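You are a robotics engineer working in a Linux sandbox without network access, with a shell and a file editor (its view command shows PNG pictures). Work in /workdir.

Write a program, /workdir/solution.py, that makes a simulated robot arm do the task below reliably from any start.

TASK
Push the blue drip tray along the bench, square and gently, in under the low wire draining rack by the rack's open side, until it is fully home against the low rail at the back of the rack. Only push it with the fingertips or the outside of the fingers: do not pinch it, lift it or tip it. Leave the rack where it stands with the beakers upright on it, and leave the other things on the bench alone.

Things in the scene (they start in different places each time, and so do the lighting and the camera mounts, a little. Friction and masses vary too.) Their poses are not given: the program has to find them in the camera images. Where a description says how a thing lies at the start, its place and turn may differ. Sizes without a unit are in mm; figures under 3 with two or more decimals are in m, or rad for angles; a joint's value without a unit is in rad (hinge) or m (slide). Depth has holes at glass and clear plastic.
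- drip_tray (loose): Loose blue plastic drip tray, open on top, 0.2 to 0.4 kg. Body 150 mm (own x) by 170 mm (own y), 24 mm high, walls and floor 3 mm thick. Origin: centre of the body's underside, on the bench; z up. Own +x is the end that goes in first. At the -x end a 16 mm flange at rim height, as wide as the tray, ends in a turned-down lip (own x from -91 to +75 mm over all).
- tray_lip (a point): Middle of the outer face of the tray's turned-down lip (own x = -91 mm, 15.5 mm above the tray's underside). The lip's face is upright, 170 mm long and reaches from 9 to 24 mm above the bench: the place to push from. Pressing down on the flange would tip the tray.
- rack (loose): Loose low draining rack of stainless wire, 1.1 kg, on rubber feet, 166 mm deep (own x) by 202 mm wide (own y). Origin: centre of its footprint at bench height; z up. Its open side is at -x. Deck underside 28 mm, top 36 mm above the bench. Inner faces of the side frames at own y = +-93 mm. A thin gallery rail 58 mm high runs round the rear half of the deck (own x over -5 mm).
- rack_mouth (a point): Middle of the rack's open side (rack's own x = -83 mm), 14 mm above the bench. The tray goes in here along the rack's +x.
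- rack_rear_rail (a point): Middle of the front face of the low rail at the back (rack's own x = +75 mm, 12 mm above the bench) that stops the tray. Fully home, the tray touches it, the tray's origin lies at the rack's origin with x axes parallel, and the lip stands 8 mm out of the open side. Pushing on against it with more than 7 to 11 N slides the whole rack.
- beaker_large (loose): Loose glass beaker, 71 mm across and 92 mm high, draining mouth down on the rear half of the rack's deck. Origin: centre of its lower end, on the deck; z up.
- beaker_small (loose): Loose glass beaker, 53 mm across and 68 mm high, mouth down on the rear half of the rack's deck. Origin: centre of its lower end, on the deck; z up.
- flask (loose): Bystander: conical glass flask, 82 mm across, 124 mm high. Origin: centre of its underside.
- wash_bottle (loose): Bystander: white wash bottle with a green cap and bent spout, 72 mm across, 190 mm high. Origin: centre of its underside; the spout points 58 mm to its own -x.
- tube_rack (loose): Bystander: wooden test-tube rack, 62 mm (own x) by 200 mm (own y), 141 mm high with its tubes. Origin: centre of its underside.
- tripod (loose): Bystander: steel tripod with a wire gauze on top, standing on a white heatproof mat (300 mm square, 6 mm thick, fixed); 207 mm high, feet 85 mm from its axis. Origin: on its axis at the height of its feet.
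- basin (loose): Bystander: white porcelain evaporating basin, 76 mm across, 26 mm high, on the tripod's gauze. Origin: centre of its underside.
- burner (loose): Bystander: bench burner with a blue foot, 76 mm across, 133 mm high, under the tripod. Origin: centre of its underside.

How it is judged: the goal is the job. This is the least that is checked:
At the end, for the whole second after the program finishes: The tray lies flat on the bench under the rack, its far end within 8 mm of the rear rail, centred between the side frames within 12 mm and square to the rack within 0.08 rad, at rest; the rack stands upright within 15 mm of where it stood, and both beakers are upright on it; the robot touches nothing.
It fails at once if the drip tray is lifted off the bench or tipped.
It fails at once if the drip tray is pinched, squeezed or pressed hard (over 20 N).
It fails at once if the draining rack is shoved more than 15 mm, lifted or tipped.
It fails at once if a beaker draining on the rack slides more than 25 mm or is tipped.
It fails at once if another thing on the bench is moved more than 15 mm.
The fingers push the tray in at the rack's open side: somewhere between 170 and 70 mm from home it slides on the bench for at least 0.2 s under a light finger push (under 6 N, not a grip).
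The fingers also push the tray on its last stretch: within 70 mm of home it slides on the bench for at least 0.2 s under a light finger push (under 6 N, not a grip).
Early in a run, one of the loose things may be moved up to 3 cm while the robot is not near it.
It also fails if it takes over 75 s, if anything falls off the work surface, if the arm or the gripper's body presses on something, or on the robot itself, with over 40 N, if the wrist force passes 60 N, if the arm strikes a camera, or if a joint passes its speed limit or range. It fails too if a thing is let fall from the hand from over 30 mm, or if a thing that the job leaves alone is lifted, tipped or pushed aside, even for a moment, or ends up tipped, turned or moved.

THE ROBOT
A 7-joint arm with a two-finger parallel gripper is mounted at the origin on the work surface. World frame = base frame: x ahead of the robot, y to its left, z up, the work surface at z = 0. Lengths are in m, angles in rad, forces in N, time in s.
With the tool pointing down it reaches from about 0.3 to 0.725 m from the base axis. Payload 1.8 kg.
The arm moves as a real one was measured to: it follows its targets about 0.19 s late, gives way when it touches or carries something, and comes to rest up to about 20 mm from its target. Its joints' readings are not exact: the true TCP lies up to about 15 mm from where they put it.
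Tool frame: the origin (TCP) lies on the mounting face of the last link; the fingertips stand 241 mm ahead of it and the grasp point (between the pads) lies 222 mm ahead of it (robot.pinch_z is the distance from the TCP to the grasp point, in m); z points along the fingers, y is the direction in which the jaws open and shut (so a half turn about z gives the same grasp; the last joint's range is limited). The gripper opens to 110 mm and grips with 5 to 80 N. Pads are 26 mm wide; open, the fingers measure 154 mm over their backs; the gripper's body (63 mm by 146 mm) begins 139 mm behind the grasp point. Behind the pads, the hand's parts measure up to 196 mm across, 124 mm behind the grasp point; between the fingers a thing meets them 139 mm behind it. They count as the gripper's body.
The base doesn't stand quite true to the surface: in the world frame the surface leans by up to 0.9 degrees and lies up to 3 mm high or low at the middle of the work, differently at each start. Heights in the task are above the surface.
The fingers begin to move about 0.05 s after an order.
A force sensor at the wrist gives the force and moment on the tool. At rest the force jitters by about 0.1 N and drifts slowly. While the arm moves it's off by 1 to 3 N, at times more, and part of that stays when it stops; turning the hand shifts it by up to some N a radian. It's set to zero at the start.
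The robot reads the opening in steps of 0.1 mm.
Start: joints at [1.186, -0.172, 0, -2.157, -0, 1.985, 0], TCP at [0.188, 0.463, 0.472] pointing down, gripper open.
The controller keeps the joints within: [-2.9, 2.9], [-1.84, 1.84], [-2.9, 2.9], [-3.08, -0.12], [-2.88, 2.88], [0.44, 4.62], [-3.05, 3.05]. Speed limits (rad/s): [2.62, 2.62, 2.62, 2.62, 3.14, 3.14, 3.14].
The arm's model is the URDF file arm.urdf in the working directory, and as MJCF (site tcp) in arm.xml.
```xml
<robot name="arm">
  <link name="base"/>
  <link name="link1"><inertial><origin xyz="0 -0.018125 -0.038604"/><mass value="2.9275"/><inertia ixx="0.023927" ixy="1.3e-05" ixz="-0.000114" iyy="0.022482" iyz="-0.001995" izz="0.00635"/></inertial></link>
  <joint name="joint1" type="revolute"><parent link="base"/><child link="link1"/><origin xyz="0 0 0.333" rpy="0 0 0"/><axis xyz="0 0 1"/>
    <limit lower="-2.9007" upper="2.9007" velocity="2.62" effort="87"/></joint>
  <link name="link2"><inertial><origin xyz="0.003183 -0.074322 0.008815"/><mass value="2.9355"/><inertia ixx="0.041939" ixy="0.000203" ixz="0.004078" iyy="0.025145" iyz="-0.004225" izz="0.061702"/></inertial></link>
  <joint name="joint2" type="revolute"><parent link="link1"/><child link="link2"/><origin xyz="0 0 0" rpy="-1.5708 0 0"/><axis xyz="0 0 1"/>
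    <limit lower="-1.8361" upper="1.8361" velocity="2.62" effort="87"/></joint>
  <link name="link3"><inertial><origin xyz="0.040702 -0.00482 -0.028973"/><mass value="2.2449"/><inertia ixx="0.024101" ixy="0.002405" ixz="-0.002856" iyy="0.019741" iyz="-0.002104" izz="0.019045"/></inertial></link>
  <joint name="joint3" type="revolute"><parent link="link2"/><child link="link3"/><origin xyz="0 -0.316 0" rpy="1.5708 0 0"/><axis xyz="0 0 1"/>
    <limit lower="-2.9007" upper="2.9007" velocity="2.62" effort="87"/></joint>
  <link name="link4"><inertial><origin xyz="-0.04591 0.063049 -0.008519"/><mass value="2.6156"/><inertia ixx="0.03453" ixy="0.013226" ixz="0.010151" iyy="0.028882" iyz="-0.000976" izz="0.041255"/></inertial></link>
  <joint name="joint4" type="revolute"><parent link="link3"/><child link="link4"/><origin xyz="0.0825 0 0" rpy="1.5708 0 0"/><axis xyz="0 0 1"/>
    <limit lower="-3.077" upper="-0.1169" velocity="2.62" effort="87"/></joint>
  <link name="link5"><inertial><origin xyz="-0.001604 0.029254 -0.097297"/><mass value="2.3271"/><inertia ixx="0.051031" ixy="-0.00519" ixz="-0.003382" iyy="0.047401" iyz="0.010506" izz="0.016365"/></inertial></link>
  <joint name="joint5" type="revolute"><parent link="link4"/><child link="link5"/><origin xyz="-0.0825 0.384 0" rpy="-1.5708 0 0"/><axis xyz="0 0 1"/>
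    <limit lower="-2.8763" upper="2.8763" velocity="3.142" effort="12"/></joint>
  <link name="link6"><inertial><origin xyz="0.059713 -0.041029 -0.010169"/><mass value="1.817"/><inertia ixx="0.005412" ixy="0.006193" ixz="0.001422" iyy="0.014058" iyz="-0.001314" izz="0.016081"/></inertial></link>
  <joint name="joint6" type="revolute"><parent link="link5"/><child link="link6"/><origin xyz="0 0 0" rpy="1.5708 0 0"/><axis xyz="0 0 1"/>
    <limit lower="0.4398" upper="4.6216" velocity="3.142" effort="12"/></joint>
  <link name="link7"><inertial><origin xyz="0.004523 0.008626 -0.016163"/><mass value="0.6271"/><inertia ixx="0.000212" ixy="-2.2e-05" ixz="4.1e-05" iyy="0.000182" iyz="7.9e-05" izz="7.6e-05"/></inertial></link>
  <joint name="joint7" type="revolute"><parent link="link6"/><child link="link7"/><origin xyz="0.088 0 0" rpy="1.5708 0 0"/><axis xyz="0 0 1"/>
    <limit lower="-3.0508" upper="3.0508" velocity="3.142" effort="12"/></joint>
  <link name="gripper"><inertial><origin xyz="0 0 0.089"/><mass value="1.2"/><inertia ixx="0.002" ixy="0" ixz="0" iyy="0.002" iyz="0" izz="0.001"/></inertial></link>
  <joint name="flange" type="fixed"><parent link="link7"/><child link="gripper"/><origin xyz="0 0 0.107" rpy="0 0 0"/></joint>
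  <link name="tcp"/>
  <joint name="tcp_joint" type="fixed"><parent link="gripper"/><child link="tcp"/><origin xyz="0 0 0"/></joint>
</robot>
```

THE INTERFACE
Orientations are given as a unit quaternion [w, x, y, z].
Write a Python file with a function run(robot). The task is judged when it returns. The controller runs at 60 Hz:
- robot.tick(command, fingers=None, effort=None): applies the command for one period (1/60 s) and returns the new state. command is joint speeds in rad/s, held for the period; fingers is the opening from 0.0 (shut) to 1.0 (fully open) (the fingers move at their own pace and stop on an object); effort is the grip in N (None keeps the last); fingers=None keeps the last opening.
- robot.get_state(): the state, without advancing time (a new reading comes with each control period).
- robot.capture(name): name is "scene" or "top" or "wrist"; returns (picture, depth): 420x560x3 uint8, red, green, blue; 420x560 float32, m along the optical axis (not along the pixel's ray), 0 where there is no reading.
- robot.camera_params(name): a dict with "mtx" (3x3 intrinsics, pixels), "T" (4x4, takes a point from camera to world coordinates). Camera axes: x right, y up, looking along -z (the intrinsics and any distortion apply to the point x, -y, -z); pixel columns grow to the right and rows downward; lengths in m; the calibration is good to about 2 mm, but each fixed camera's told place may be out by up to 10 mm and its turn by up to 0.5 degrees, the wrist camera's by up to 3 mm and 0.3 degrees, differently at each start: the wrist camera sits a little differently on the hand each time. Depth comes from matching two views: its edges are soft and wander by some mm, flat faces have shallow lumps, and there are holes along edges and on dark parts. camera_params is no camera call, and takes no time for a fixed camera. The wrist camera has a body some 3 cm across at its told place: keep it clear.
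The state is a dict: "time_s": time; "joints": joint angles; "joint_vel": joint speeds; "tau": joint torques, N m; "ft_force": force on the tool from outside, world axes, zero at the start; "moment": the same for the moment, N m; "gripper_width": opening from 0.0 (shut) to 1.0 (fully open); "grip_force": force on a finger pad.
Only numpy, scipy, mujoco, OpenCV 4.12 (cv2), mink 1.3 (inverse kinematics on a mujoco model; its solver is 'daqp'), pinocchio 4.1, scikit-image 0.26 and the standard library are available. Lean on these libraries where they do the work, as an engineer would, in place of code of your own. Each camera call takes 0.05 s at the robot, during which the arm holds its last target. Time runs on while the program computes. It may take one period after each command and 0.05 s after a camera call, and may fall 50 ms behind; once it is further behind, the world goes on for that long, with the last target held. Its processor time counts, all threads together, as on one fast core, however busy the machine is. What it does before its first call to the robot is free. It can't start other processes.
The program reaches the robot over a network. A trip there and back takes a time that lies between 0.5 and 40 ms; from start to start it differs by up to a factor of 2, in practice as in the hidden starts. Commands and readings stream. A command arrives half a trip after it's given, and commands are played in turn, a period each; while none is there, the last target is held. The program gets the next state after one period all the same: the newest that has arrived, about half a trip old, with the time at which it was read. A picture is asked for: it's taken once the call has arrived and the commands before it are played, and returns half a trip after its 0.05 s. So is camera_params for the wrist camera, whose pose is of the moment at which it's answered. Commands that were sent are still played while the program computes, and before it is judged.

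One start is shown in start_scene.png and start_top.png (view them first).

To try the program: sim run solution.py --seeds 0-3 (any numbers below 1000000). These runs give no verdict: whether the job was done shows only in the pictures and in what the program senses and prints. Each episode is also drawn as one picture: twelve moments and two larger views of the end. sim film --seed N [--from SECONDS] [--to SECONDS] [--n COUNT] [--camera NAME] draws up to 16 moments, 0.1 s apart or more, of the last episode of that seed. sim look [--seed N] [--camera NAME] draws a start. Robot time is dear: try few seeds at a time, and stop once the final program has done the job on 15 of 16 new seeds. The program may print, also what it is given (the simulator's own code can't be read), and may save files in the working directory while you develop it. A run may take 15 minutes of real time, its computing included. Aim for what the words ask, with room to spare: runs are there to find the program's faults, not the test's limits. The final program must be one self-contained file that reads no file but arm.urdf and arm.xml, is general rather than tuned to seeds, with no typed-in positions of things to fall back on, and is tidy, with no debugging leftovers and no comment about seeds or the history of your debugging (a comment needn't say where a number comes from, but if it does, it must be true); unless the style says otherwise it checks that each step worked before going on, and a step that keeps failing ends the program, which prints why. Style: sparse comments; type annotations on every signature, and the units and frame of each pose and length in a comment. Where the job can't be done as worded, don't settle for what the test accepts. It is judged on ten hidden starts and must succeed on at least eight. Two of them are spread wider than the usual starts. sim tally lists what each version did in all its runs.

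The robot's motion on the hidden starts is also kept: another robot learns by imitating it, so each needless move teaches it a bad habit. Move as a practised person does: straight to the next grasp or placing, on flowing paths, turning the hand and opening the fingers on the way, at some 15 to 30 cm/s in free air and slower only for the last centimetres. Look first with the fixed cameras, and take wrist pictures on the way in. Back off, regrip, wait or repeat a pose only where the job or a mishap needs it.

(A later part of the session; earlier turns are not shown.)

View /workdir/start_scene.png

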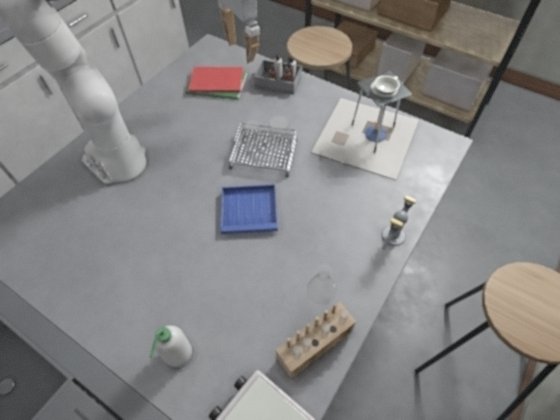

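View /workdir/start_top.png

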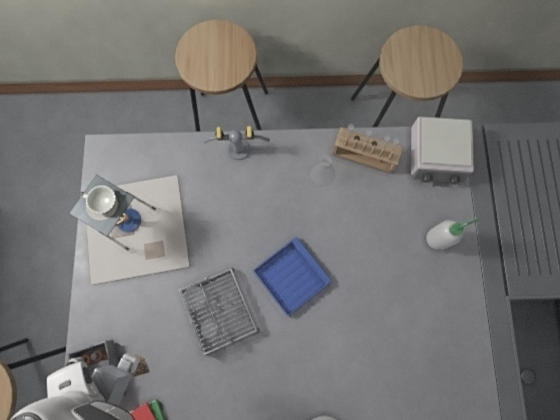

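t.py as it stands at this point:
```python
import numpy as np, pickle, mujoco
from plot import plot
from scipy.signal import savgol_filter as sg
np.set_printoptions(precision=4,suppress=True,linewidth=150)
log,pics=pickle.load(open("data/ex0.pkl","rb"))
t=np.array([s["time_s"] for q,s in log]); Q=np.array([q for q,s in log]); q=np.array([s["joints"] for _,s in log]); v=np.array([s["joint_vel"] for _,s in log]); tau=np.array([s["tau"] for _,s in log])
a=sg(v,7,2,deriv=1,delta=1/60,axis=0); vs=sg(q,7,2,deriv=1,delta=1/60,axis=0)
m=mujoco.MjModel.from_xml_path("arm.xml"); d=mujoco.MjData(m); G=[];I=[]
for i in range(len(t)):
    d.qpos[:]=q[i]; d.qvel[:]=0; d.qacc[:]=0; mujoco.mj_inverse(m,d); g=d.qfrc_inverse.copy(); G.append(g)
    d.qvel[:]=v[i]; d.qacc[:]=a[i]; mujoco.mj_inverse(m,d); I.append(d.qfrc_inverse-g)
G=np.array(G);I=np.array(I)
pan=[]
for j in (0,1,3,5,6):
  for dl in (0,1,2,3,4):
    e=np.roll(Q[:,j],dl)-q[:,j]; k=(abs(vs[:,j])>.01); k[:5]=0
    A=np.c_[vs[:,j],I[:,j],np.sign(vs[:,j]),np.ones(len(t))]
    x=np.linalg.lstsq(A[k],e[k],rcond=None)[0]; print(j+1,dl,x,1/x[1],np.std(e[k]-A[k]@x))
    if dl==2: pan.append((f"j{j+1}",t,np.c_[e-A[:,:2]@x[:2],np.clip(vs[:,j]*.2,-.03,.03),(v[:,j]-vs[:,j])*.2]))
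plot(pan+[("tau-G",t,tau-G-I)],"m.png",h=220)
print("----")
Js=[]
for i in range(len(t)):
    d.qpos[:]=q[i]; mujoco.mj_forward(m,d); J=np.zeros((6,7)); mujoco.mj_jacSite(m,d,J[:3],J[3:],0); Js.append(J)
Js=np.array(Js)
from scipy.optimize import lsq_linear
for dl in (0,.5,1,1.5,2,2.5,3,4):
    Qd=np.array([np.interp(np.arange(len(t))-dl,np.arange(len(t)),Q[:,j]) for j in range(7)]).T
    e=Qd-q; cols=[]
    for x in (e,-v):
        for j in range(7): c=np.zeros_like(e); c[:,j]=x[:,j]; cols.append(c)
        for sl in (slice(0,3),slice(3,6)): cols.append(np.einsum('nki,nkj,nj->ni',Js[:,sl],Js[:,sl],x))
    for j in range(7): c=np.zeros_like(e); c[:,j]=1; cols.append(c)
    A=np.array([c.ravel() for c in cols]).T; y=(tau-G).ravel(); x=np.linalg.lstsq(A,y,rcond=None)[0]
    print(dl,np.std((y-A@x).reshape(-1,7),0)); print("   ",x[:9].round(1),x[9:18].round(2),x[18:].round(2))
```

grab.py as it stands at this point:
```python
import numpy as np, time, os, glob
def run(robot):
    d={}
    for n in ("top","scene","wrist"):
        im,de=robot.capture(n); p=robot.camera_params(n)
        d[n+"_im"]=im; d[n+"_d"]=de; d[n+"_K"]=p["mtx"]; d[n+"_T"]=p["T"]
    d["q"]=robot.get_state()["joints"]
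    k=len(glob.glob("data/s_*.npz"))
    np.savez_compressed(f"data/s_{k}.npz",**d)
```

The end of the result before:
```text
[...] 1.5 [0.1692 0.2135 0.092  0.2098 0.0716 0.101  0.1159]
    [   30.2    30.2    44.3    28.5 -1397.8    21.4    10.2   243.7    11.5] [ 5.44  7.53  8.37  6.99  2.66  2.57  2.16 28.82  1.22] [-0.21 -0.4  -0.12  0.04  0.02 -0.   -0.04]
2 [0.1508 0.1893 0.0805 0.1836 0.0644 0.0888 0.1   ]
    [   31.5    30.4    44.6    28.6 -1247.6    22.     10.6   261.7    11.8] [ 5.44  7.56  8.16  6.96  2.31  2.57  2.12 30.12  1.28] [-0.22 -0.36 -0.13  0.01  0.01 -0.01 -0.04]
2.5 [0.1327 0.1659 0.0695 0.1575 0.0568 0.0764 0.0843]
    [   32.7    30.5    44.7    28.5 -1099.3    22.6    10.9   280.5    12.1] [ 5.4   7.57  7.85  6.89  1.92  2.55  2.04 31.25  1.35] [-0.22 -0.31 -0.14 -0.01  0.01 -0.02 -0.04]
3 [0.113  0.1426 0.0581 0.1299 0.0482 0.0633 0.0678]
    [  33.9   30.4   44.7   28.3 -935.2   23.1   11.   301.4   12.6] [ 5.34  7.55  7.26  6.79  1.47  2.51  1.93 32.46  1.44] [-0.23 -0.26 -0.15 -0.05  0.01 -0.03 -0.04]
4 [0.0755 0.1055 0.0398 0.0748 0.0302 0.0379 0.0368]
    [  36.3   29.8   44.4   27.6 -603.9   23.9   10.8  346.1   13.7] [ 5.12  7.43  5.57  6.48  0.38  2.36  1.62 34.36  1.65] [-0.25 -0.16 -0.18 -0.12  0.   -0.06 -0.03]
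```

```bash
cd /workdir; sed -i 's/for dl in (0,.5,1,1.5,2,2.5,3,4):/for dl in (4.5,5,5.5,6,6.5,7):/' t.py; cat >> t.py <<'E'
r=tau-G-I
for j in range(7):
    for sgn in (1,-1):
        k=sgn*v[:,j]>.02
        if k.sum()>5: print(j+1,sgn,np.percentile(r[k,j],[10,50,90]))
E
python t.py | sed -n '/----/,$p'
```

```text
----
4.5 [0.0607 0.0971 0.0363 0.0499 0.0227 0.0274 0.0243]
    [  37.4   29.3   44.    27.1 -440.4   24.2   10.5  369.3   14.4] [ 4.96  7.34  4.49  6.28 -0.24  2.25  1.43 34.92  1.77] [-0.26 -0.11 -0.19 -0.16  0.   -0.07 -0.03]
5 [0.0525 0.0996 0.0392 0.034  0.0195 0.0216 0.0184]
    [  38.6   28.7   43.3   26.5 -267.4   24.4    9.9  394.3   15.1] [ 4.78  7.23  3.08  6.05 -0.93  2.12  1.22 35.36  1.9 ] [-0.28 -0.05 -0.2  -0.2  -0.   -0.08 -0.03]
5.5 [0.0566 0.1134 0.048  0.0428 0.024  0.0247 0.024 ]
    [  39.7   28.1   42.5   25.8 -106.8   24.5    9.2  418.1   16. ] [ 4.57  7.1   1.65  5.79 -1.65  1.97  1.   35.28  2.02] [-0.29 -0.   -0.21 -0.24 -0.01 -0.1  -0.03]
6 [0.0725 0.1365 0.0615 0.0684 0.0342 0.0341 0.0354]
    [ 40.8  27.3  41.5  25.   58.4  24.5   8.4 442.8  16.9] [ 4.33  6.97 -0.1   5.52 -2.43  1.81  0.76 34.96  2.14] [-0.3   0.05 -0.23 -0.28 -0.01 -0.11 -0.03]
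6.5 [0.0934 0.1644 0.0765 0.0977 0.046  0.045  0.0469]
    [ 41.9  26.6  40.3  24.3 208.2  24.4   7.5 465.3  17.8] [ 4.06  6.82 -1.76  5.23 -3.19  1.62  0.54 33.99  2.24] [-0.31  0.1  -0.24 -0.32 -0.01 -0.12 -0.03]
7 [0.1196 0.1972 0.0943 0.1299 0.0593 0.0567 0.0587]
    [ 43.   25.7  38.8  23.4 357.1  24.3   6.5 487.4  18.8] [ 3.78  6.67 -3.7   4.92 -4.01  1.42  0.32 32.69  2.34] [-0.32  0.15 -0.25 -0.36 -0.02 -0.14 -0.02]
1 1 [0.2537 0.296  0.4   ]
1 -1 [-1.1715 -0.9403 -0.4698]
2 1 [-0.3256 -0.1631 -0.0024]
2 -1 [-2.4585 -2.3688 -2.2579]
3 1 [0.2745 0.3098 0.3312]
3 -1 [-0.2404 -0.1998 -0.1663]
4 1 [1.1759 1.2583 1.4189]
4 -1 [-0.6804 -0.6101 -0.5358]
6 1 [0.5222 0.6184 0.6573]
6 -1 [-0.6869 -0.6221 -0.586 ]
7 1 [0.3802 0.4015 0.425 ]
7 -1 [-0.4236 -0.3967 -0.3671]
```

```bash
cd /workdir; cat > perc.py <<'E'
from __future__ import annotations

from dataclasses import dataclass
from typing import Any, Callable, Iterator

import cv2
import mink
import mujoco
import numpy as np
from scipy.spatial.transform import Rotation

cv2.setNumThreads(1)

# A planar pose is (x m, y m, heading rad); all are in the world frame unless said otherwise.
Array = np.ndarray

# Tray and rack, m, in their own frames.
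LIP_X, NOSE_X, TRAY_HALF_Y, RIM_Z, LIP_BOTTOM_Z = -0.091, 0.075, 0.085, 0.024, 0.009
RACK_HALF_X, RACK_HALF_Y, SLOT_HALF_Y = 0.083, 0.101, 0.093
BAR_Z, BAR_RADIUS, GALLERY_Z, GALLERY_FROM_X = 0.032, 0.004, 0.056, -0.005


def wrap(angle: float) -> float:
    return (angle + np.pi) % (2 * np.pi) - np.pi


def rot2(angle: float) -> Array:
    c, s = np.cos(angle), np.sin(angle)
    return np.array([[c, -s], [s, c]])


def compose(frame: Array, local: Array | tuple[float, float, float]) -> Array:
    """The planar pose `local`, given in `frame`, expressed in that frame's parent."""
    return np.append(frame[:2] + rot2(frame[2]) @ local[:2], frame[2] + local[2])


def relative(frame: Array, pose: Array) -> Array:
    """The planar `pose` expressed in `frame`."""
    return np.append(rot2(-frame[2]) @ (pose[:2] - frame[:2]), wrap(pose[2] - frame[2]))


# ---------------------------------------------------------------- seeing

def fit_bench(points: Array, tolerance: float) -> Array:
    """(a, b, c) of z = a x + b y + c, m: the best supported plane with nothing under it."""
    design, z = np.c_[points[:, :2], np.ones(len(points))], points[:, 2]
    picks = np.random.default_rng(0).integers(len(points), size=(80, 3))
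    planes = (np.linalg.pinv(design[picks]) @ z[picks][..., None])[..., 0]
    above = z - planes @ design.T
    plane = planes[np.argmax((abs(above) < tolerance).sum(1) - 3 * (above < -2 * tolerance).sum(1))]
    for _ in range(2):
        near = abs(z - design @ plane) < tolerance
        plane = np.linalg.lstsq(design[near], z[near], rcond=None)[0]
    return plane


class View:
    """A picture with its camera levelled so that the bench is z = 0."""

    def __init__(self, rgb: Array, depth: Array, mtx: Array, camera: Array, fixed: bool) -> None:
        """`camera` is the 4x4 camera-to-world pose, m."""
        rows, cols = depth.shape
        right = ((np.arange(cols) - mtx[0, 2]) / mtx[0, 0]).astype(np.float32)
        up = ((mtx[1, 2] - np.arange(rows)) / mtx[1, 1]).astype(np.float32)
        turn, eye = camera[:3, :3], camera[:3, 3].copy()
        v, u = np.mgrid[4:rows:10, 4:cols:10].reshape(2, -1)
        points = (np.c_[right[u], up[v], -np.ones(len(u))] * depth[v, u, None]) @ turn.T + eye
        red, _, blue = (c.astype(np.float32) for c in cv2.split(rgb))
        self.blueness = (blue - red) / (blue + red + 20)
        low = (depth[v, u] > 0) & (abs(points[:, 2]) < 0.05) & (self.blueness[v, u] < 0.15)
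        low &= (np.hypot(points[:, 0], points[:, 1]) < 0.8) & (points[:, 0] > 0.15)
        if low.sum() < 100:
            raise Failure("the bench is not visible")
        self.bench = fit_bench(points[low], 0.004 if fixed else 0.0015)
        pivot = points[low].mean(0) if fixed else eye.copy()
        pivot[2] = self.bench @ (pivot[0], pivot[1], 1)
        scale = eye[2] / (eye[2] - pivot[2]) if fixed else 1.0  # far depth readings are biased
        pivot = eye + scale * (pivot - eye)
        level = Rotation.from_rotvec([-self.bench[1], self.bench[0], 0]).as_matrix()
        self.turn = level @ turn
        self.eye = level @ (eye - pivot) + (pivot[0], pivot[1], 0)
        self.rays = right, up
        self.depth = depth * np.float32(scale)
        self.height = self.coordinate(2)  # m over the bench, NaN without a reading
        self.projection = mtx @ np.diag([1.0, -1, -1]) @ self.turn.T @ np.c_[np.eye(3), -self.eye]
        self.pixel = self.eye[2] / mtx[0, 0]  # m on the bench

    def coordinate(self, axis: int) -> Array:
        """One world coordinate, m, of every pixel."""
        a, b, c = self.turn[axis].astype(np.float32)
        value = (a * self.rays[0] + (b * self.rays[1] - c)[:, None]) * self.depth + np.float32(self.eye[axis])
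        value[self.depth == 0] = np.nan
        return value

    def sample(self, image: Array, points: Array) -> Array:
        """The image's values at an (n, m, 3) grid of world points, m; NaN outside the picture."""
        uvw = points @ self.projection[:, :3].T + self.projection[:, 3]
        uv = (uvw[..., :2] / uvw[..., 2:]).astype(np.float32)
        return cv2.remap(image, uv, None, cv2.INTER_LINEAR, borderValue=np.nan)


@dataclass
class Thing:
    """How a thing shows in pictures. Lengths are in m, in its own frame."""
    name: str
    box: tuple[float, float, float]  # least x, greatest x, half width
    top: float
    edges: Array  # per outline sample: x, y, outward normal x, y, lowest z, highest z, bar radius
    cover: Callable[[View], Array]  # per pixel: 1 on the thing, 0 on the bench, NaN if hidden


def edge(start: tuple[float, float], end: tuple[float, float], z: tuple[float, float], radius: float = 0.0) -> Array:
    """Samples along one side of an anticlockwise outline, m."""
    run = np.subtract(end, start)
    length = np.linalg.norm(run)
    along = np.linspace(0.008, length - 0.008, int(length / 0.004)) / length
    rest = run[1] / length, -run[0] / length, *z, radius
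    return np.c_[start + along[:, None] * run, np.tile(rest, (len(along), 1))]


def widen(mask: Array, pixels: int) -> Array:
    return cv2.dilate(mask.astype(np.uint8), np.ones((2 * pixels + 1,) * 2, np.uint8)) > 0


def tray_cover(view: View) -> Array:
    cover = np.clip(view.blueness / 0.3, 0, 1)
    hidden = (view.height > RIM_Z + 0.03) | ((view.height > RIM_Z + 0.004) & (cover < 0.5))
    cover[widen(hidden, 2)] = np.nan
    return cover


def rack_cover(view: View) -> Array:
    holes = np.isnan(view.height)
    height = np.where(holes, cv2.blur(np.nan_to_num(view.height), (3, 3))
                      / np.maximum(cv2.blur(np.float32(~holes), (3, 3)), 0.01), view.height)
    cover = np.clip(height / BAR_Z, 0, 1)
    blue = view.blueness > 0.15
    cover[blue] = 0
    glass = cv2.erode(holes.astype(np.uint8), np.ones((3, 3), np.uint8)) > 0
    rim = widen(blue, 2) & ~blue & (height < RIM_Z + 0.003)
    cover[rim] = 0
    cover[widen(glass | (height > GALLERY_Z + 0.015), 3)] = np.nan
    return cover


def describe_tray() -> Thing:
    y, wall = TRAY_HALF_Y, (0.0, RIM_Z)
    return Thing("tray", (LIP_X, NOSE_X, y), RIM_Z, np.vstack([
        edge((-NOSE_X, -y), (NOSE_X, -y), wall), edge((NOSE_X, -y), (NOSE_X, y), wall),
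        edge((NOSE_X, y), (-NOSE_X, y), wall), edge((LIP_X, y), (LIP_X, -y), (LIP_BOTTOM_Z, RIM_Z))]), tray_cover)


def describe_rack() -> Thing:
    x, y, split = RACK_HALF_X - BAR_RADIUS, RACK_HALF_Y - BAR_RADIUS, GALLERY_FROM_X
    bar, gallery = (BAR_Z, BAR_Z), (BAR_Z, GALLERY_Z)
    return Thing("rack", (-RACK_HALF_X, RACK_HALF_X, RACK_HALF_Y), BAR_Z, np.vstack([
        edge(start, end, z, BAR_RADIUS) for start, end, z in [
            ((-x, y), (-x, -y), bar), ((-x, -y), (split, -y), bar), ((split, y), (-x, y), bar),
            ((split, -y), (x, -y), gallery), ((x, -y), (x, y), gallery), ((x, y), (split, y), gallery)]]), rack_cover)


TRAY, RACK = describe_tray(), describe_rack()


class Failure(Exception):
    """A step that did not work."""


def search(view: View, thing: Thing, cover: Array, guess: Array, reach: float, turns: Array) -> tuple[Array, float]:
    """The planar pose within `reach` m and `turns` rad of the guess that best fits the outline, and its score (0..1)."""
    cell, half, band = 0.004, 37, 0.014
    steps = np.arange(-half - round(reach / cell), half + round(reach / cell) + 1) * cell
    x, y = np.meshgrid(guess[0] + steps, guess[1] + steps)
    plan = np.nan_to_num(view.sample(cover, np.dstack([x, y, np.full_like(x, thing.top)])) - 0.4)
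    grid = np.dstack(np.meshgrid(*[np.arange(-half, half + 1) * cell] * 2))
    back, front, side = thing.box
    best = guess, -np.inf
    for heading in guess[2] + turns:
        own = grid @ rot2(heading)
        outside = np.maximum.reduce([back - own[..., 0], own[..., 0] - front, abs(own[..., 1]) - side])
        kernel = np.where(abs(outside) < band, -np.sin(np.pi * outside / band), 0).astype(np.float32)
        _, score, _, (col, row) = cv2.minMaxLoc(cv2.matchTemplate(plan, kernel / kernel.clip(0).sum(), cv2.TM_CCORR))
        if score > best[1]:
            best = np.array([x[0, col + half], y[row + half, 0], heading]), score
    return best


def fit_outline(view: View, thing: Thing, cover: Array, guess: Array) -> tuple[Array, Array] | None:
    """The planar pose that fits the visible outline near the guess, and its 3x3 information matrix."""
    pose = guess.copy()
    noise = 0.0005 + 0.5 * view.pixel  # m
    loose = np.diag([0.02, 0.02, 0.2, noise]) ** 2  # the fourth unknown is the outline's swelling by blur
    loose = np.linalg.inv(loose)
    for window in (0.016, 0.009):
        arm, normal = thing.edges[:, :2] @ rot2(pose[2]).T, thing.edges[:, 2:4] @ rot2(pose[2]).T
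        slant = ((view.eye[:2] - pose[:2] - arm) * normal).sum(1) / (view.eye[2] - thing.top)
        z = np.where(slant > 0, thing.edges[:, 4], thing.edges[:, 5])
        inward = np.linspace(window, -window, 37)
        across = inward + (thing.edges[:, 6] * np.hypot(1, slant))[:, None]
        xy = (pose[:2] + arm)[:, None] + across[..., None] * normal[:, None]
        profile = view.sample(cover, np.dstack([xy, np.broadcast_to(z[:, None], across.shape)]))
        first = np.argmax(~(profile < 0.5), axis=1)
        outer, inner = (np.take_along_axis(profile, first[:, None] + k, 1)[:, 0] for k in (-1, 0))
        seen = (first > 2) & (inner >= 0.5)
        if seen.sum() < 20:
            return None
        offset = inward[first[seen]] + (inner - 0.5)[seen] / (inner - outer)[seen] * (inward[0] - inward[1])
        design = np.c_[normal, arm[:, 0] * normal[:, 1] - arm[:, 1] * normal[:, 0], np.ones(len(arm))][seen]
        step = np.zeros(4)
        for spread in np.geomspace(window, 1.5 * noise, 6):
            # Neighbouring samples share their errors, so each counts for a fraction.
            weight = 0.15 / noise ** 2 / (1 + ((offset - design @ step) / spread) ** 2) ** 2
            info = design.T @ (design * weight[:, None])
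            step = np.linalg.solve(info + loose, design.T @ (weight * offset))
        pose += step[:3]
    if (abs(offset - design @ step) < 2 * noise).sum() < max(20, 0.6 * len(offset)):
        return None
    fit_outline.dbg = (xy[seen][np.arange(seen.sum()), first[seen]], z[seen], offset - design @ step, step[3])
    return pose, info[:3, :3] - np.outer(info[:3, 3], info[3, :3]) / (info[3, 3] + loose[3, 3])


def find_things(view: View) -> dict[str, Array]:
    """Rough planar poses of the tray and of the rack that it faces, with no earlier knowledge."""
    cover = tray_cover(view)
    count, labels, stats, _ = cv2.connectedComponentsWithStats(np.uint8((cover > 0.6) & (view.height > -0.015)))
    if count < 2:
        raise Failure("no blue tray in view")
    blob = labels == 1 + np.argmax(stats[1:, cv2.CC_STAT_AREA])
    centre, _, degrees = cv2.minAreaRect(np.c_[view.coordinate(0)[blob], view.coordinate(1)[blob]])
    flange = np.dstack(np.meshgrid(np.linspace(-0.078, -0.066, 5), np.linspace(-0.065, 0.065, 20), [RIM_Z])).reshape(20, 5, 3)
    ways = []
    for heading in np.radians(degrees + np.arange(4) * 90):
        points = np.dstack([flange[..., :2] @ rot2(heading).T + centre, flange[..., 2]])
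        ways.append((np.nanmean(view.sample(view.height, points)), heading))
    guess = np.array([*centre, wrap(max(ways)[1])])
    tray, tray_score = search(view, TRAY, cover, guess, 0.03, np.linspace(-0.1, 0.1, 5))
    rack, rack_score = search(view, RACK, rack_cover(view), compose(tray, (0.26, 0, 0)), 0.2, np.linspace(-0.9, 0.9, 31))
    find_things.dbg = tray_score, rack_score, sorted(w[0] for w in ways)[-2:]
    return {"tray": tray, "rack": rack}
E
cat > t.py <<'E'
import numpy as np, time, cv2
from perc import *
np.set_printoptions(precision=3,suppress=True,linewidth=170)
tiles=[]
def draw(v,im,dbg,s=3):
    xy,z,r,g=dbg; uv=np.c_[xy,z,np.ones(len(z))]@v.projection.T; uv=uv[:,:2]/uv[:,2:]
    for (a,b),e in zip(uv,r): cv2.circle(im,(int((a+.5)*s),int((b+.5)*s)),1,(0,255,0) if abs(e)<.003 else (0,0,255),-1)
    return uv
for k in range(16):
    D=np.load(f"data/s_{k}.npz"); rel=[]
    for n in ("top","scene"):
        a=[D[n+x] for x in ("_im","_d","_K","_T")]
        t0=time.process_time(); v=View(*a,True); t1=time.process_time(); f=find_things(v); t2=time.process_time()
        im=cv2.resize(a[0][...,::-1],None,fx=3,fy=3); P={}; uv=[];g=[]
        for th in (TRAY,RACK):
            r=fit_outline(v,th,th.cover(v),f[th.name])
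            if r is None: print("none",th.name); P[th.name]=f[th.name]; continue
            P[th.name]=r[0]; uv.append(draw(v,im,fit_outline.dbg)); g+=[fit_outline.dbg[3]*1e3,fit_outline.dbg[2].std()*1e3]
        t3=time.process_time()
        c=(np.vstack(uv).mean(0)*3).astype(int); tiles.append(cv2.getRectSubPix(im,(560,440),(float(c[0]),float(c[1]))))
        rel.append(relative(P["rack"],P["tray"]))
        print(k,n[:3],P["tray"],"rel",rel[-1]*1e3,"sc",np.hstack(find_things.dbg),np.array(g).round(1),np.round(np.diff([t0,t1,t2,t3])*1e3))
    print("      nose y",[round(compose(r,(.075,0,0))[1]*1e3,1) for r in rel],(rel[0]-rel[1])*1e3)
cv2.imwrite("m.png",np.vstack([np.hstack(tiles[i*4:i*4+4]) for i in range(3)]))
E
OMP_NUM_THREADS=1 python t.py
```

View /workdir/m.png

```text
0 top [0.525 0.015 2.11 ] rel [-236.059   24.839  139.057] sc [0.758 0.459 0.006 0.019] [1.4 0.5 1.  1.5] [11. 56. 29.]
0 sce [0.508 0.021 2.12 ] rel [-237.397   25.542  152.348] sc [0.518 0.41  0.011 0.019] [-0.3  0.7  1.3  1.8] [ 8. 67. 33.]
      nose y [np.float64(35.2), np.float64(36.9)] [  1.338  -0.703 -13.292]
1 top [ 0.634  0.194 -1.772] rel [-247.364   -2.226  -67.57 ] sc [0.731 0.471 0.005 0.021] [1.  0.7 0.4 2. ] [ 5. 54. 19.]
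1 sce [ 0.645  0.181 -1.769] rel [-249.78    -6.616  -63.135] sc [0.558 0.574 0.012 0.019] [0.4 0.9 1.  1.5] [ 6. 56. 20.]
      nose y [np.float64(-7.3), np.float64(-11.3)] [ 2.416  4.39  -4.436]
2 top [0.539 0.003 1.936] rel [-242.303   16.75  -291.77 ] sc [0.743 0.521 0.006 0.02 ] [1.6 0.5 1.4 1.8] [ 5. 55. 25.]
2 sce [0.528 0.009 1.937] rel [-238.156   10.755 -261.692] sc [0.682 0.385 0.011 0.021] [-1.2  0.9  0.3  2. ] [ 5. 54. 19.]
      nose y [np.float64(-4.8), np.float64(-8.6)] [ -4.147   5.995 -30.079]
3 top [ 0.612  0.159 -1.958] rel [-256.239    1.276 -229.509] sc [0.758 0.492 0.008 0.02 ] [0.8 0.9 0.3 1.6] [ 5. 49. 18.]
3 sce [ 0.613  0.159 -1.947] rel [-253.697   -6.893 -211.194] sc [0.545 0.588 0.01  0.022] [-3.5  1.5  0.2  1.5] [ 5. 49. 19.]
      nose y [np.float64(-15.8), np.float64(-22.6)] [ -2.542   8.169 -18.315]
4 top [ 0.415  0.298 -1.449] rel [-237.23   -11.395 -187.602] sc [0.728 0.583 0.005 0.023] [0.7 0.8 0.  1.8] [ 5. 52. 19.]
4 sce [ 0.404  0.306 -1.444] rel [-242.707   -5.542 -225.511] sc [0.472 0.38  0.012 0.021] [-3.1  0.7  3.4  1.9] [ 5. 49. 22.]
      nose y [np.float64(-25.4), np.float64(-22.3)] [ 5.478 -5.853 37.91 ]
5 top [ 0.483  0.151 -1.852] rel [-256.222   -6.515 -295.03 ] sc [0.754 0.464 0.004 0.022] [1.7 0.5 0.6 1.4] [ 5. 50. 25.]
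5 sce [ 0.484  0.145 -1.84 ] rel [-257.721   -6.829 -294.244] sc [0.596 0.54  0.012 0.016] [-0.7  0.9  1.7  2.1] [ 7. 59. 19.]
      nose y [np.float64(-28.3), np.float64(-28.6)] [ 1.499  0.313 -0.786]
6 top [ 0.594 -0.059  1.419] rel [-229.069    4.678 -107.95 ] sc [0.701 0.453 0.007 0.023] [-0.   0.6  0.3  2.5] [ 5. 57. 27.]
6 sce [ 0.594 -0.051  1.423] rel [-226.88    10.364 -107.565] sc [0.573 0.386 0.008 0.022] [-2.7  0.9  0.8  2. ] [ 6. 69. 19.]
      nose y [np.float64(-3.4), np.float64(2.3)] [-2.189 -5.686 -0.385]
7 top [ 0.597  0.175 -1.818] rel [-249.442   23.128  206.685] sc [0.731 0.569 0.009 0.021] [1.8 1.3 0.7 1.5] [ 6. 49. 20.]
7 sce [ 0.592  0.182 -1.832] rel [-250.128   23.559  196.721] sc [0.463 0.538 0.011 0.02 ] [-2.9  2.4  1.   1.4] [ 5. 50. 19.]
      nose y [np.float64(38.5), np.float64(38.2)] [ 0.686 -0.432  9.964]
8 top [ 0.44   0.227 -1.497] rel [-228.762   -8.115  -65.563] sc [0.746 0.556 0.006 0.021] [0.8 0.6 0.7 1.8] [ 5. 48. 19.]
8 sce [ 0.453  0.221 -1.513] rel [-226.432   -7.774  -95.921] sc [0.433 0.484 0.01  0.019] [-5.4  1.1  0.9  1.7] [ 5. 49. 19.]
      nose y [np.float64(-13.0), np.float64(-15.0)] [-2.331 -0.341 30.358]
9 top [0.554 0.035 2.513] rel [-236.009   25.726  258.685] sc [0.822 0.533 0.006 0.02 ] [-0.3  0.5  0.8  1.5] [ 6. 54. 25.]
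9 sce [0.539 0.04  2.519] rel [-239.192   24.224  272.435] sc [0.697 0.368 0.012 0.02 ] [-0.6  0.6  1.6  1.7] [ 6. 54. 18.]
      nose y [np.float64(44.9), np.float64(44.4)] [  3.183   1.502 -13.75 ]
10 top [0.565 0.039 2.28 ] rel [-245.76   -18.545  211.147] sc [0.732 0.525 0.006 0.019] [0.8 0.6 0.4 1.4] [ 5. 48. 18.]
10 sce [0.571 0.049 2.283] rel [-245.024  -22.516  235.244] sc [0.493 0.336 0.011 0.02 ] [-1.8  0.8  1.8  2. ] [ 5. 53. 21.]
      nose y [np.float64(-2.8), np.float64(-5.0)] [ -0.735   3.971 -24.096]
11 top [ 0.523  0.268 -1.143] rel [-252.731   23.007 -231.576] sc [0.761 0.525 0.007 0.023] [ 1.8  0.9 -0.2  1.7] [ 5. 53. 19.]
11 sce [ 0.527  0.259 -1.156] rel [-254.322   27.094 -262.65 ] sc [0.588 0.609 0.008 0.02 ] [-0.9  1.   1.   2. ] [ 5. 52. 19.]
      nose y [np.float64(5.8), np.float64(7.6)] [ 1.592 -4.087 31.073]
12 top [ 0.424  0.193 -0.775] rel [-247.474  -12.733 -264.547] sc [0.772 0.46  0.005 0.023] [0.8 0.5 0.4 1.5] [ 5. 55. 20.]
12 sce [ 0.432  0.182 -0.766] rel [-250.686  -18.971 -233.594] sc [0.497 0.479 0.006 0.022] [-2.7  1.5  1.5  2.8] [ 5. 55. 19.]
      nose y [np.float64(-32.3), np.float64(-36.3)] [  3.213   6.237 -30.952]
13 top [ 0.564  0.21  -1.862] rel [-257.471   26.281 -320.426] sc [0.671 0.481 0.006 0.022] [1.1 0.8 0.5 2.1] [ 5. 51. 20.]
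13 sce [ 0.554  0.205 -1.864] rel [-259.164   23.083 -317.351] sc [0.577 0.521 0.011 0.019] [-0.9  0.9  1.1  1.4] [ 5. 53. 19.]
      nose y [np.float64(2.7), np.float64(-0.3)] [ 1.693  3.197 -3.075]
14 top [ 0.665  0.151 -1.612] rel [-235.805    6.24   129.68 ] sc [0.754 0.485 0.007 0.021] [1.2 0.7 0.7 1.3] [ 5. 54. 25.]
14 sce [ 0.663  0.154 -1.618] rel [-239.476    2.408  134.111] sc [0.53  0.559 0.009 0.022] [-3.4  0.6  1.4  1.5] [ 5. 48. 18.]
      nose y [np.float64(15.9), np.float64(12.4)] [ 3.672  3.832 -4.432]
15 top [0.487 0.067 1.827] rel [-241.505  -14.393 -116.867] sc [0.773 0.505 0.008 0.019] [1.  0.6 0.3 2.1] [ 5. 51. 23.]
15 sce [0.492 0.06  1.819] rel [-239.975  -22.883  -70.003] sc [0.647 0.418 0.012 0.019] [ 0.1  0.9 -1.   2.6] [ 5. 48. 17.]
      nose y [np.float64(-23.1), np.float64(-28.1)] [ -1.531   8.49  -46.864]
```

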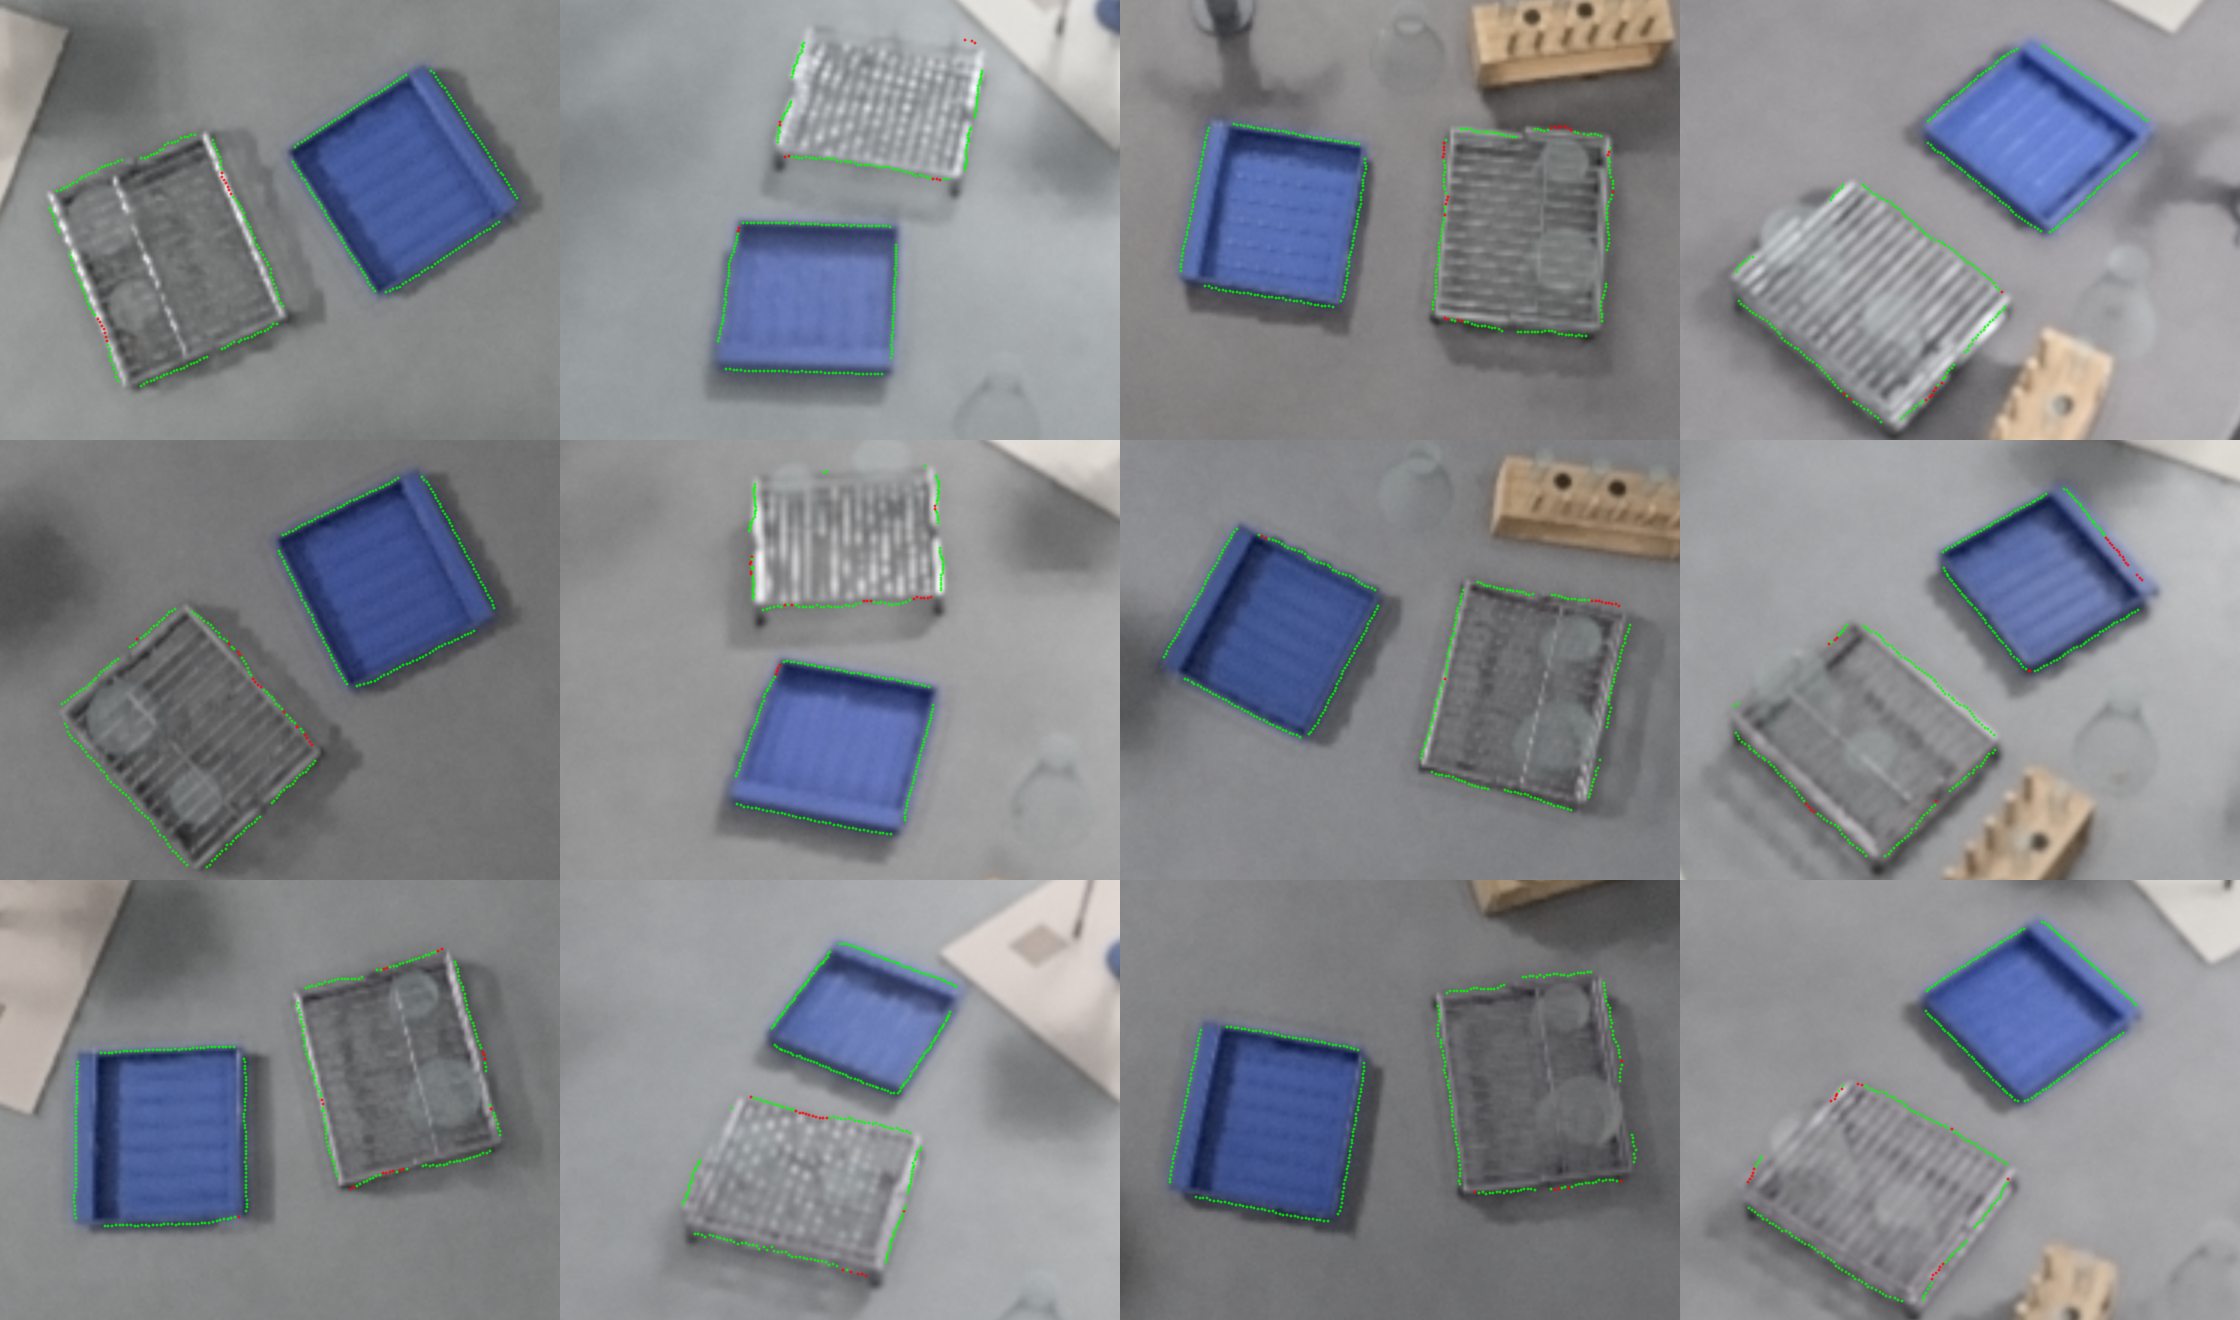

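```bash
cd /workdir; cat > t2.py <<'E'
import numpy as np, time, cv2, pickle
from perc import *
np.set_printoptions(precision=4,suppress=True,linewidth=170)
log,pics=pickle.load(open("data/ex0.pkl","rb"))
f=None
for n,im,d,p,s,k in pics:
    v=View(im,d,p["mtx"],p["T"],n!="wrist")
    if f is None: f=find_things(v)
    o=[]
    for th in (TRAY,RACK):
        c=th.cover(v); g,sc=search(v,th,c,f[th.name],.04,np.linspace(-.06,.06,3)); r=fit_outline(v,th,c,g)
        o.append(r and r[0]); 
        print(f"{n:6}",th.name,round(sc,2),r and (r[0]*1e3).round(1),r and (np.sqrt(np.diag(np.linalg.inv(r[1]+np.eye(3))))*1e3).round(1),r and round(fit_outline.dbg[3]*1e3,1),end=" | ")
    print(v.bench, (relative(o[1],compose(o[0],(.075,0,0)))*1e3).round(1) if o[0] is not None and o[1] is not None else "")
    if n=="wrist" and k<200:
        x,y=np.meshgrid(np.arange(-.1,.1,.0004),np.arange(-.12,.12,.0004)); xy=np.dstack([x,y])@rot2(o[1][2]).T+o[1][:2]
        cv2.imwrite("m2.png",v.sample(im.astype(np.float32),np.dstack([xy,x*0+.034])))
tiles=[]
for k in range(16):
    D=np.load(f"data/s_{k}.npz")
    for n in ("top","scene"):
        a=[D[n+x] for x in ("_im","_d","_K","_T")]
        v=View(*a,True); f=find_things(v); r=fit_outline(v,RACK,RACK.cover(v),f["rack"])[0]
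        x,y=np.meshgrid(np.arange(-.11,.11,.001),np.arange(-.13,.13,.001)); xy=np.dstack([x,y])@rot2(r[2]).T+r[:2]
        tiles.append(v.sample(a[0][...,1].astype(np.float32),np.dstack([xy,x*0+.034])))
cv2.imwrite("m.png",np.vstack([np.hstack(tiles[i*8:i*8+8]) for i in range(4)]).clip(0,255).astype(np.uint8))
E
python t2.py 2>&1 | grep -v WARN
```

View /workdir/m.png

View /workdir/m2.png

```text
top    tray 0.76 [ 524.8   14.6 2109.9] [ 0.6  0.6 10. ] 1.4 | top    rack 0.46 [ 455.7  241.7 1970.8] [0.7 0.6 9.5] 1.0 | [-0.0026  0.0125  0.0051] [-161.8   35.2  139.1]
scene  tray 0.52 [ 507.8   21.3 2120.3] [0.6 0.5 9.3] -0.4 | scene  rack 0.41 [ 439.6  250.1 1967.9] [ 0.7  1.  12.4] 1.3 | [-0.0065  0.0154  0.0194] [-163.3   36.9  152.4]
top    tray 0.76 [ 524.8   14.6 2109.6] [0.6 0.6 9.9] 1.4 | top    rack 0.45 [ 455.8  241.2 1962. ] [0.6 0.6 9.1] 1.2 | [-0.0021  0.0127  0.0055] [-161.5   33.7  147.6]
scene  tray 0.52 [ 507.8   21.2 2120.1] [0.6 0.5 9.3] -0.4 | scene  rack 0.43 [ 440.2  249.2 1964.5] [ 0.7  1.  11.6] 0.6 | [-0.0063  0.0162  0.019 ] [-162.4   36.6  155.5]
wrist  tray 0.5 [ 535.7    9.1 2123.6] [0.5 0.6 8. ] 0.1 | wrist  rack 0.58 [ 465.7  231.6 1976.2] [0.4 0.3 5.3] -0.3 | [0.02   0.0006 0.002 ] [-157.9   34.4  147.4]
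wrist  tray 0.54 [ 534.5    8.9 2126.7] [0.4 0.5 7. ] -0.0 | wrist  rack 0.53 [ 464.2  230.4 1980.4] [0.3 0.3 4.8] -0.4 | [ 0.0196 -0.0019  0.0015] [-157.    34.6  146.4]
wrist  tray 0.44 [ 532.6    8.6 2129.4] [0.4 0.5 8.3] -0.1 | wrist  rack 0.41 [ 461.3  230.5 1978.5] [0.5 0.5 6.2] 0.1 | [ 0.018  -0.0039  0.0011] [-157.8   33.8  150.9]
top    tray 0.48 [ 524.7   15.2 2111.2] [ 0.8  1.1 14.2] 1.4 | top    rack 0.27 [ 456.6  243.  1966.3] [ 1.7  2.8 16.1] 0.0 | [-0.0011  0.0114  0.0048] [-162.2   35.7  144.9]
scene  tray 0.54 [ 508.3   21.2 2122.8] [0.6 0.5 9.5] -0.5 | scene  rack 0.28 [ 441.6  248.  1971.6] [ 2.6  1.4 14.6] 0.1 | [-0.007   0.0158  0.0199] [-160.7   38.4  151.2]
wrist  tray 0.83 [ 530.6    3.8 2126.3] [0.3 0.3 5. ] -0.0 | wrist  rack 0.28 [ 459.9  226.  1984.1] [1.3 0.7 8.5] -0.1 | [ 0.0161 -0.0101  0.001 ] [-157.7   35.1  142.1]
wrist  tray 0.56 [ 526.8    4.4 2130.8] [0.4 0.4 6.6] 0.1 | wrist  rack 0.0 None None None | [ 0.013  -0.0132 -0.0001] 
top    tray 0.32 [ 524.9   15.6 2107.8] [ 1.4  2.6 17.1] 0.3 | top    rack 0.44 [ 455.8  241.9 1969.3] [0.7 0.6 9.3] 1.3 | [0.0003 0.0106 0.0043] [-161.2   34.5  138.5]
scene  tray 0.19 [ 506.8   20.6 2125. ] [ 3.1  1.5 32.4] -0.4 | scene  rack 0.25 [ 441.6  248.9 1952.4] [ 2.5  1.9 19.1] 0.2 | [-0.0074  0.0147  0.0195] [-162.3   37.5  172.6]
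wrist  tray 0.55 [ 527.3    5.1 2130. ] [0.3 0.4 6.6] 0.1 | wrist  rack 0.0 None None None | [ 0.0138 -0.0123 -0.0002] 
wrist  tray 0.74 [ 529.6    7.8 2130.4] [0.4 0.3 5. ] -0.1 | wrist  rack 0.12 None None None | [ 0.0159 -0.0081  0.0005] 
top    tray 0.11 None None None | top    rack 0.37 [ 455.7  241.6 1965.6] [ 0.8  0.9 11.4] 1.6 | [-0.0011  0.0118  0.0041] 
scene  tray 0.38 [ 508.    21.  2126.1] [ 0.7  0.6 13. ] -0.5 | scene  rack 0.21 [ 444.   246.3 1999.4] [ 2.7  2.5 20.1] -0.0 | [-0.0049  0.0145  0.0184] [-157.1   44.9  126.8]
wrist  tray 0.75 [ 529.7    7.5 2130.3] [0.3 0.3 4.7] -0.1 | wrist  rack 0.12 None None None | [ 0.0163 -0.0085  0.0003] 
wrist  tray 0.72 [ 529.6    8.1 2128.6] [0.3 0.3 4.5] -0.2 | wrist  rack 0.13 None None None | [ 0.0151 -0.0075  0.001 ] 
wrist  tray 0.56 [ 527.5    5.5 2129.7] [0.3 0.4 6.1] 0.1 | wrist  rack 0.0 None None None | [ 0.0136 -0.012   0.0003]
```

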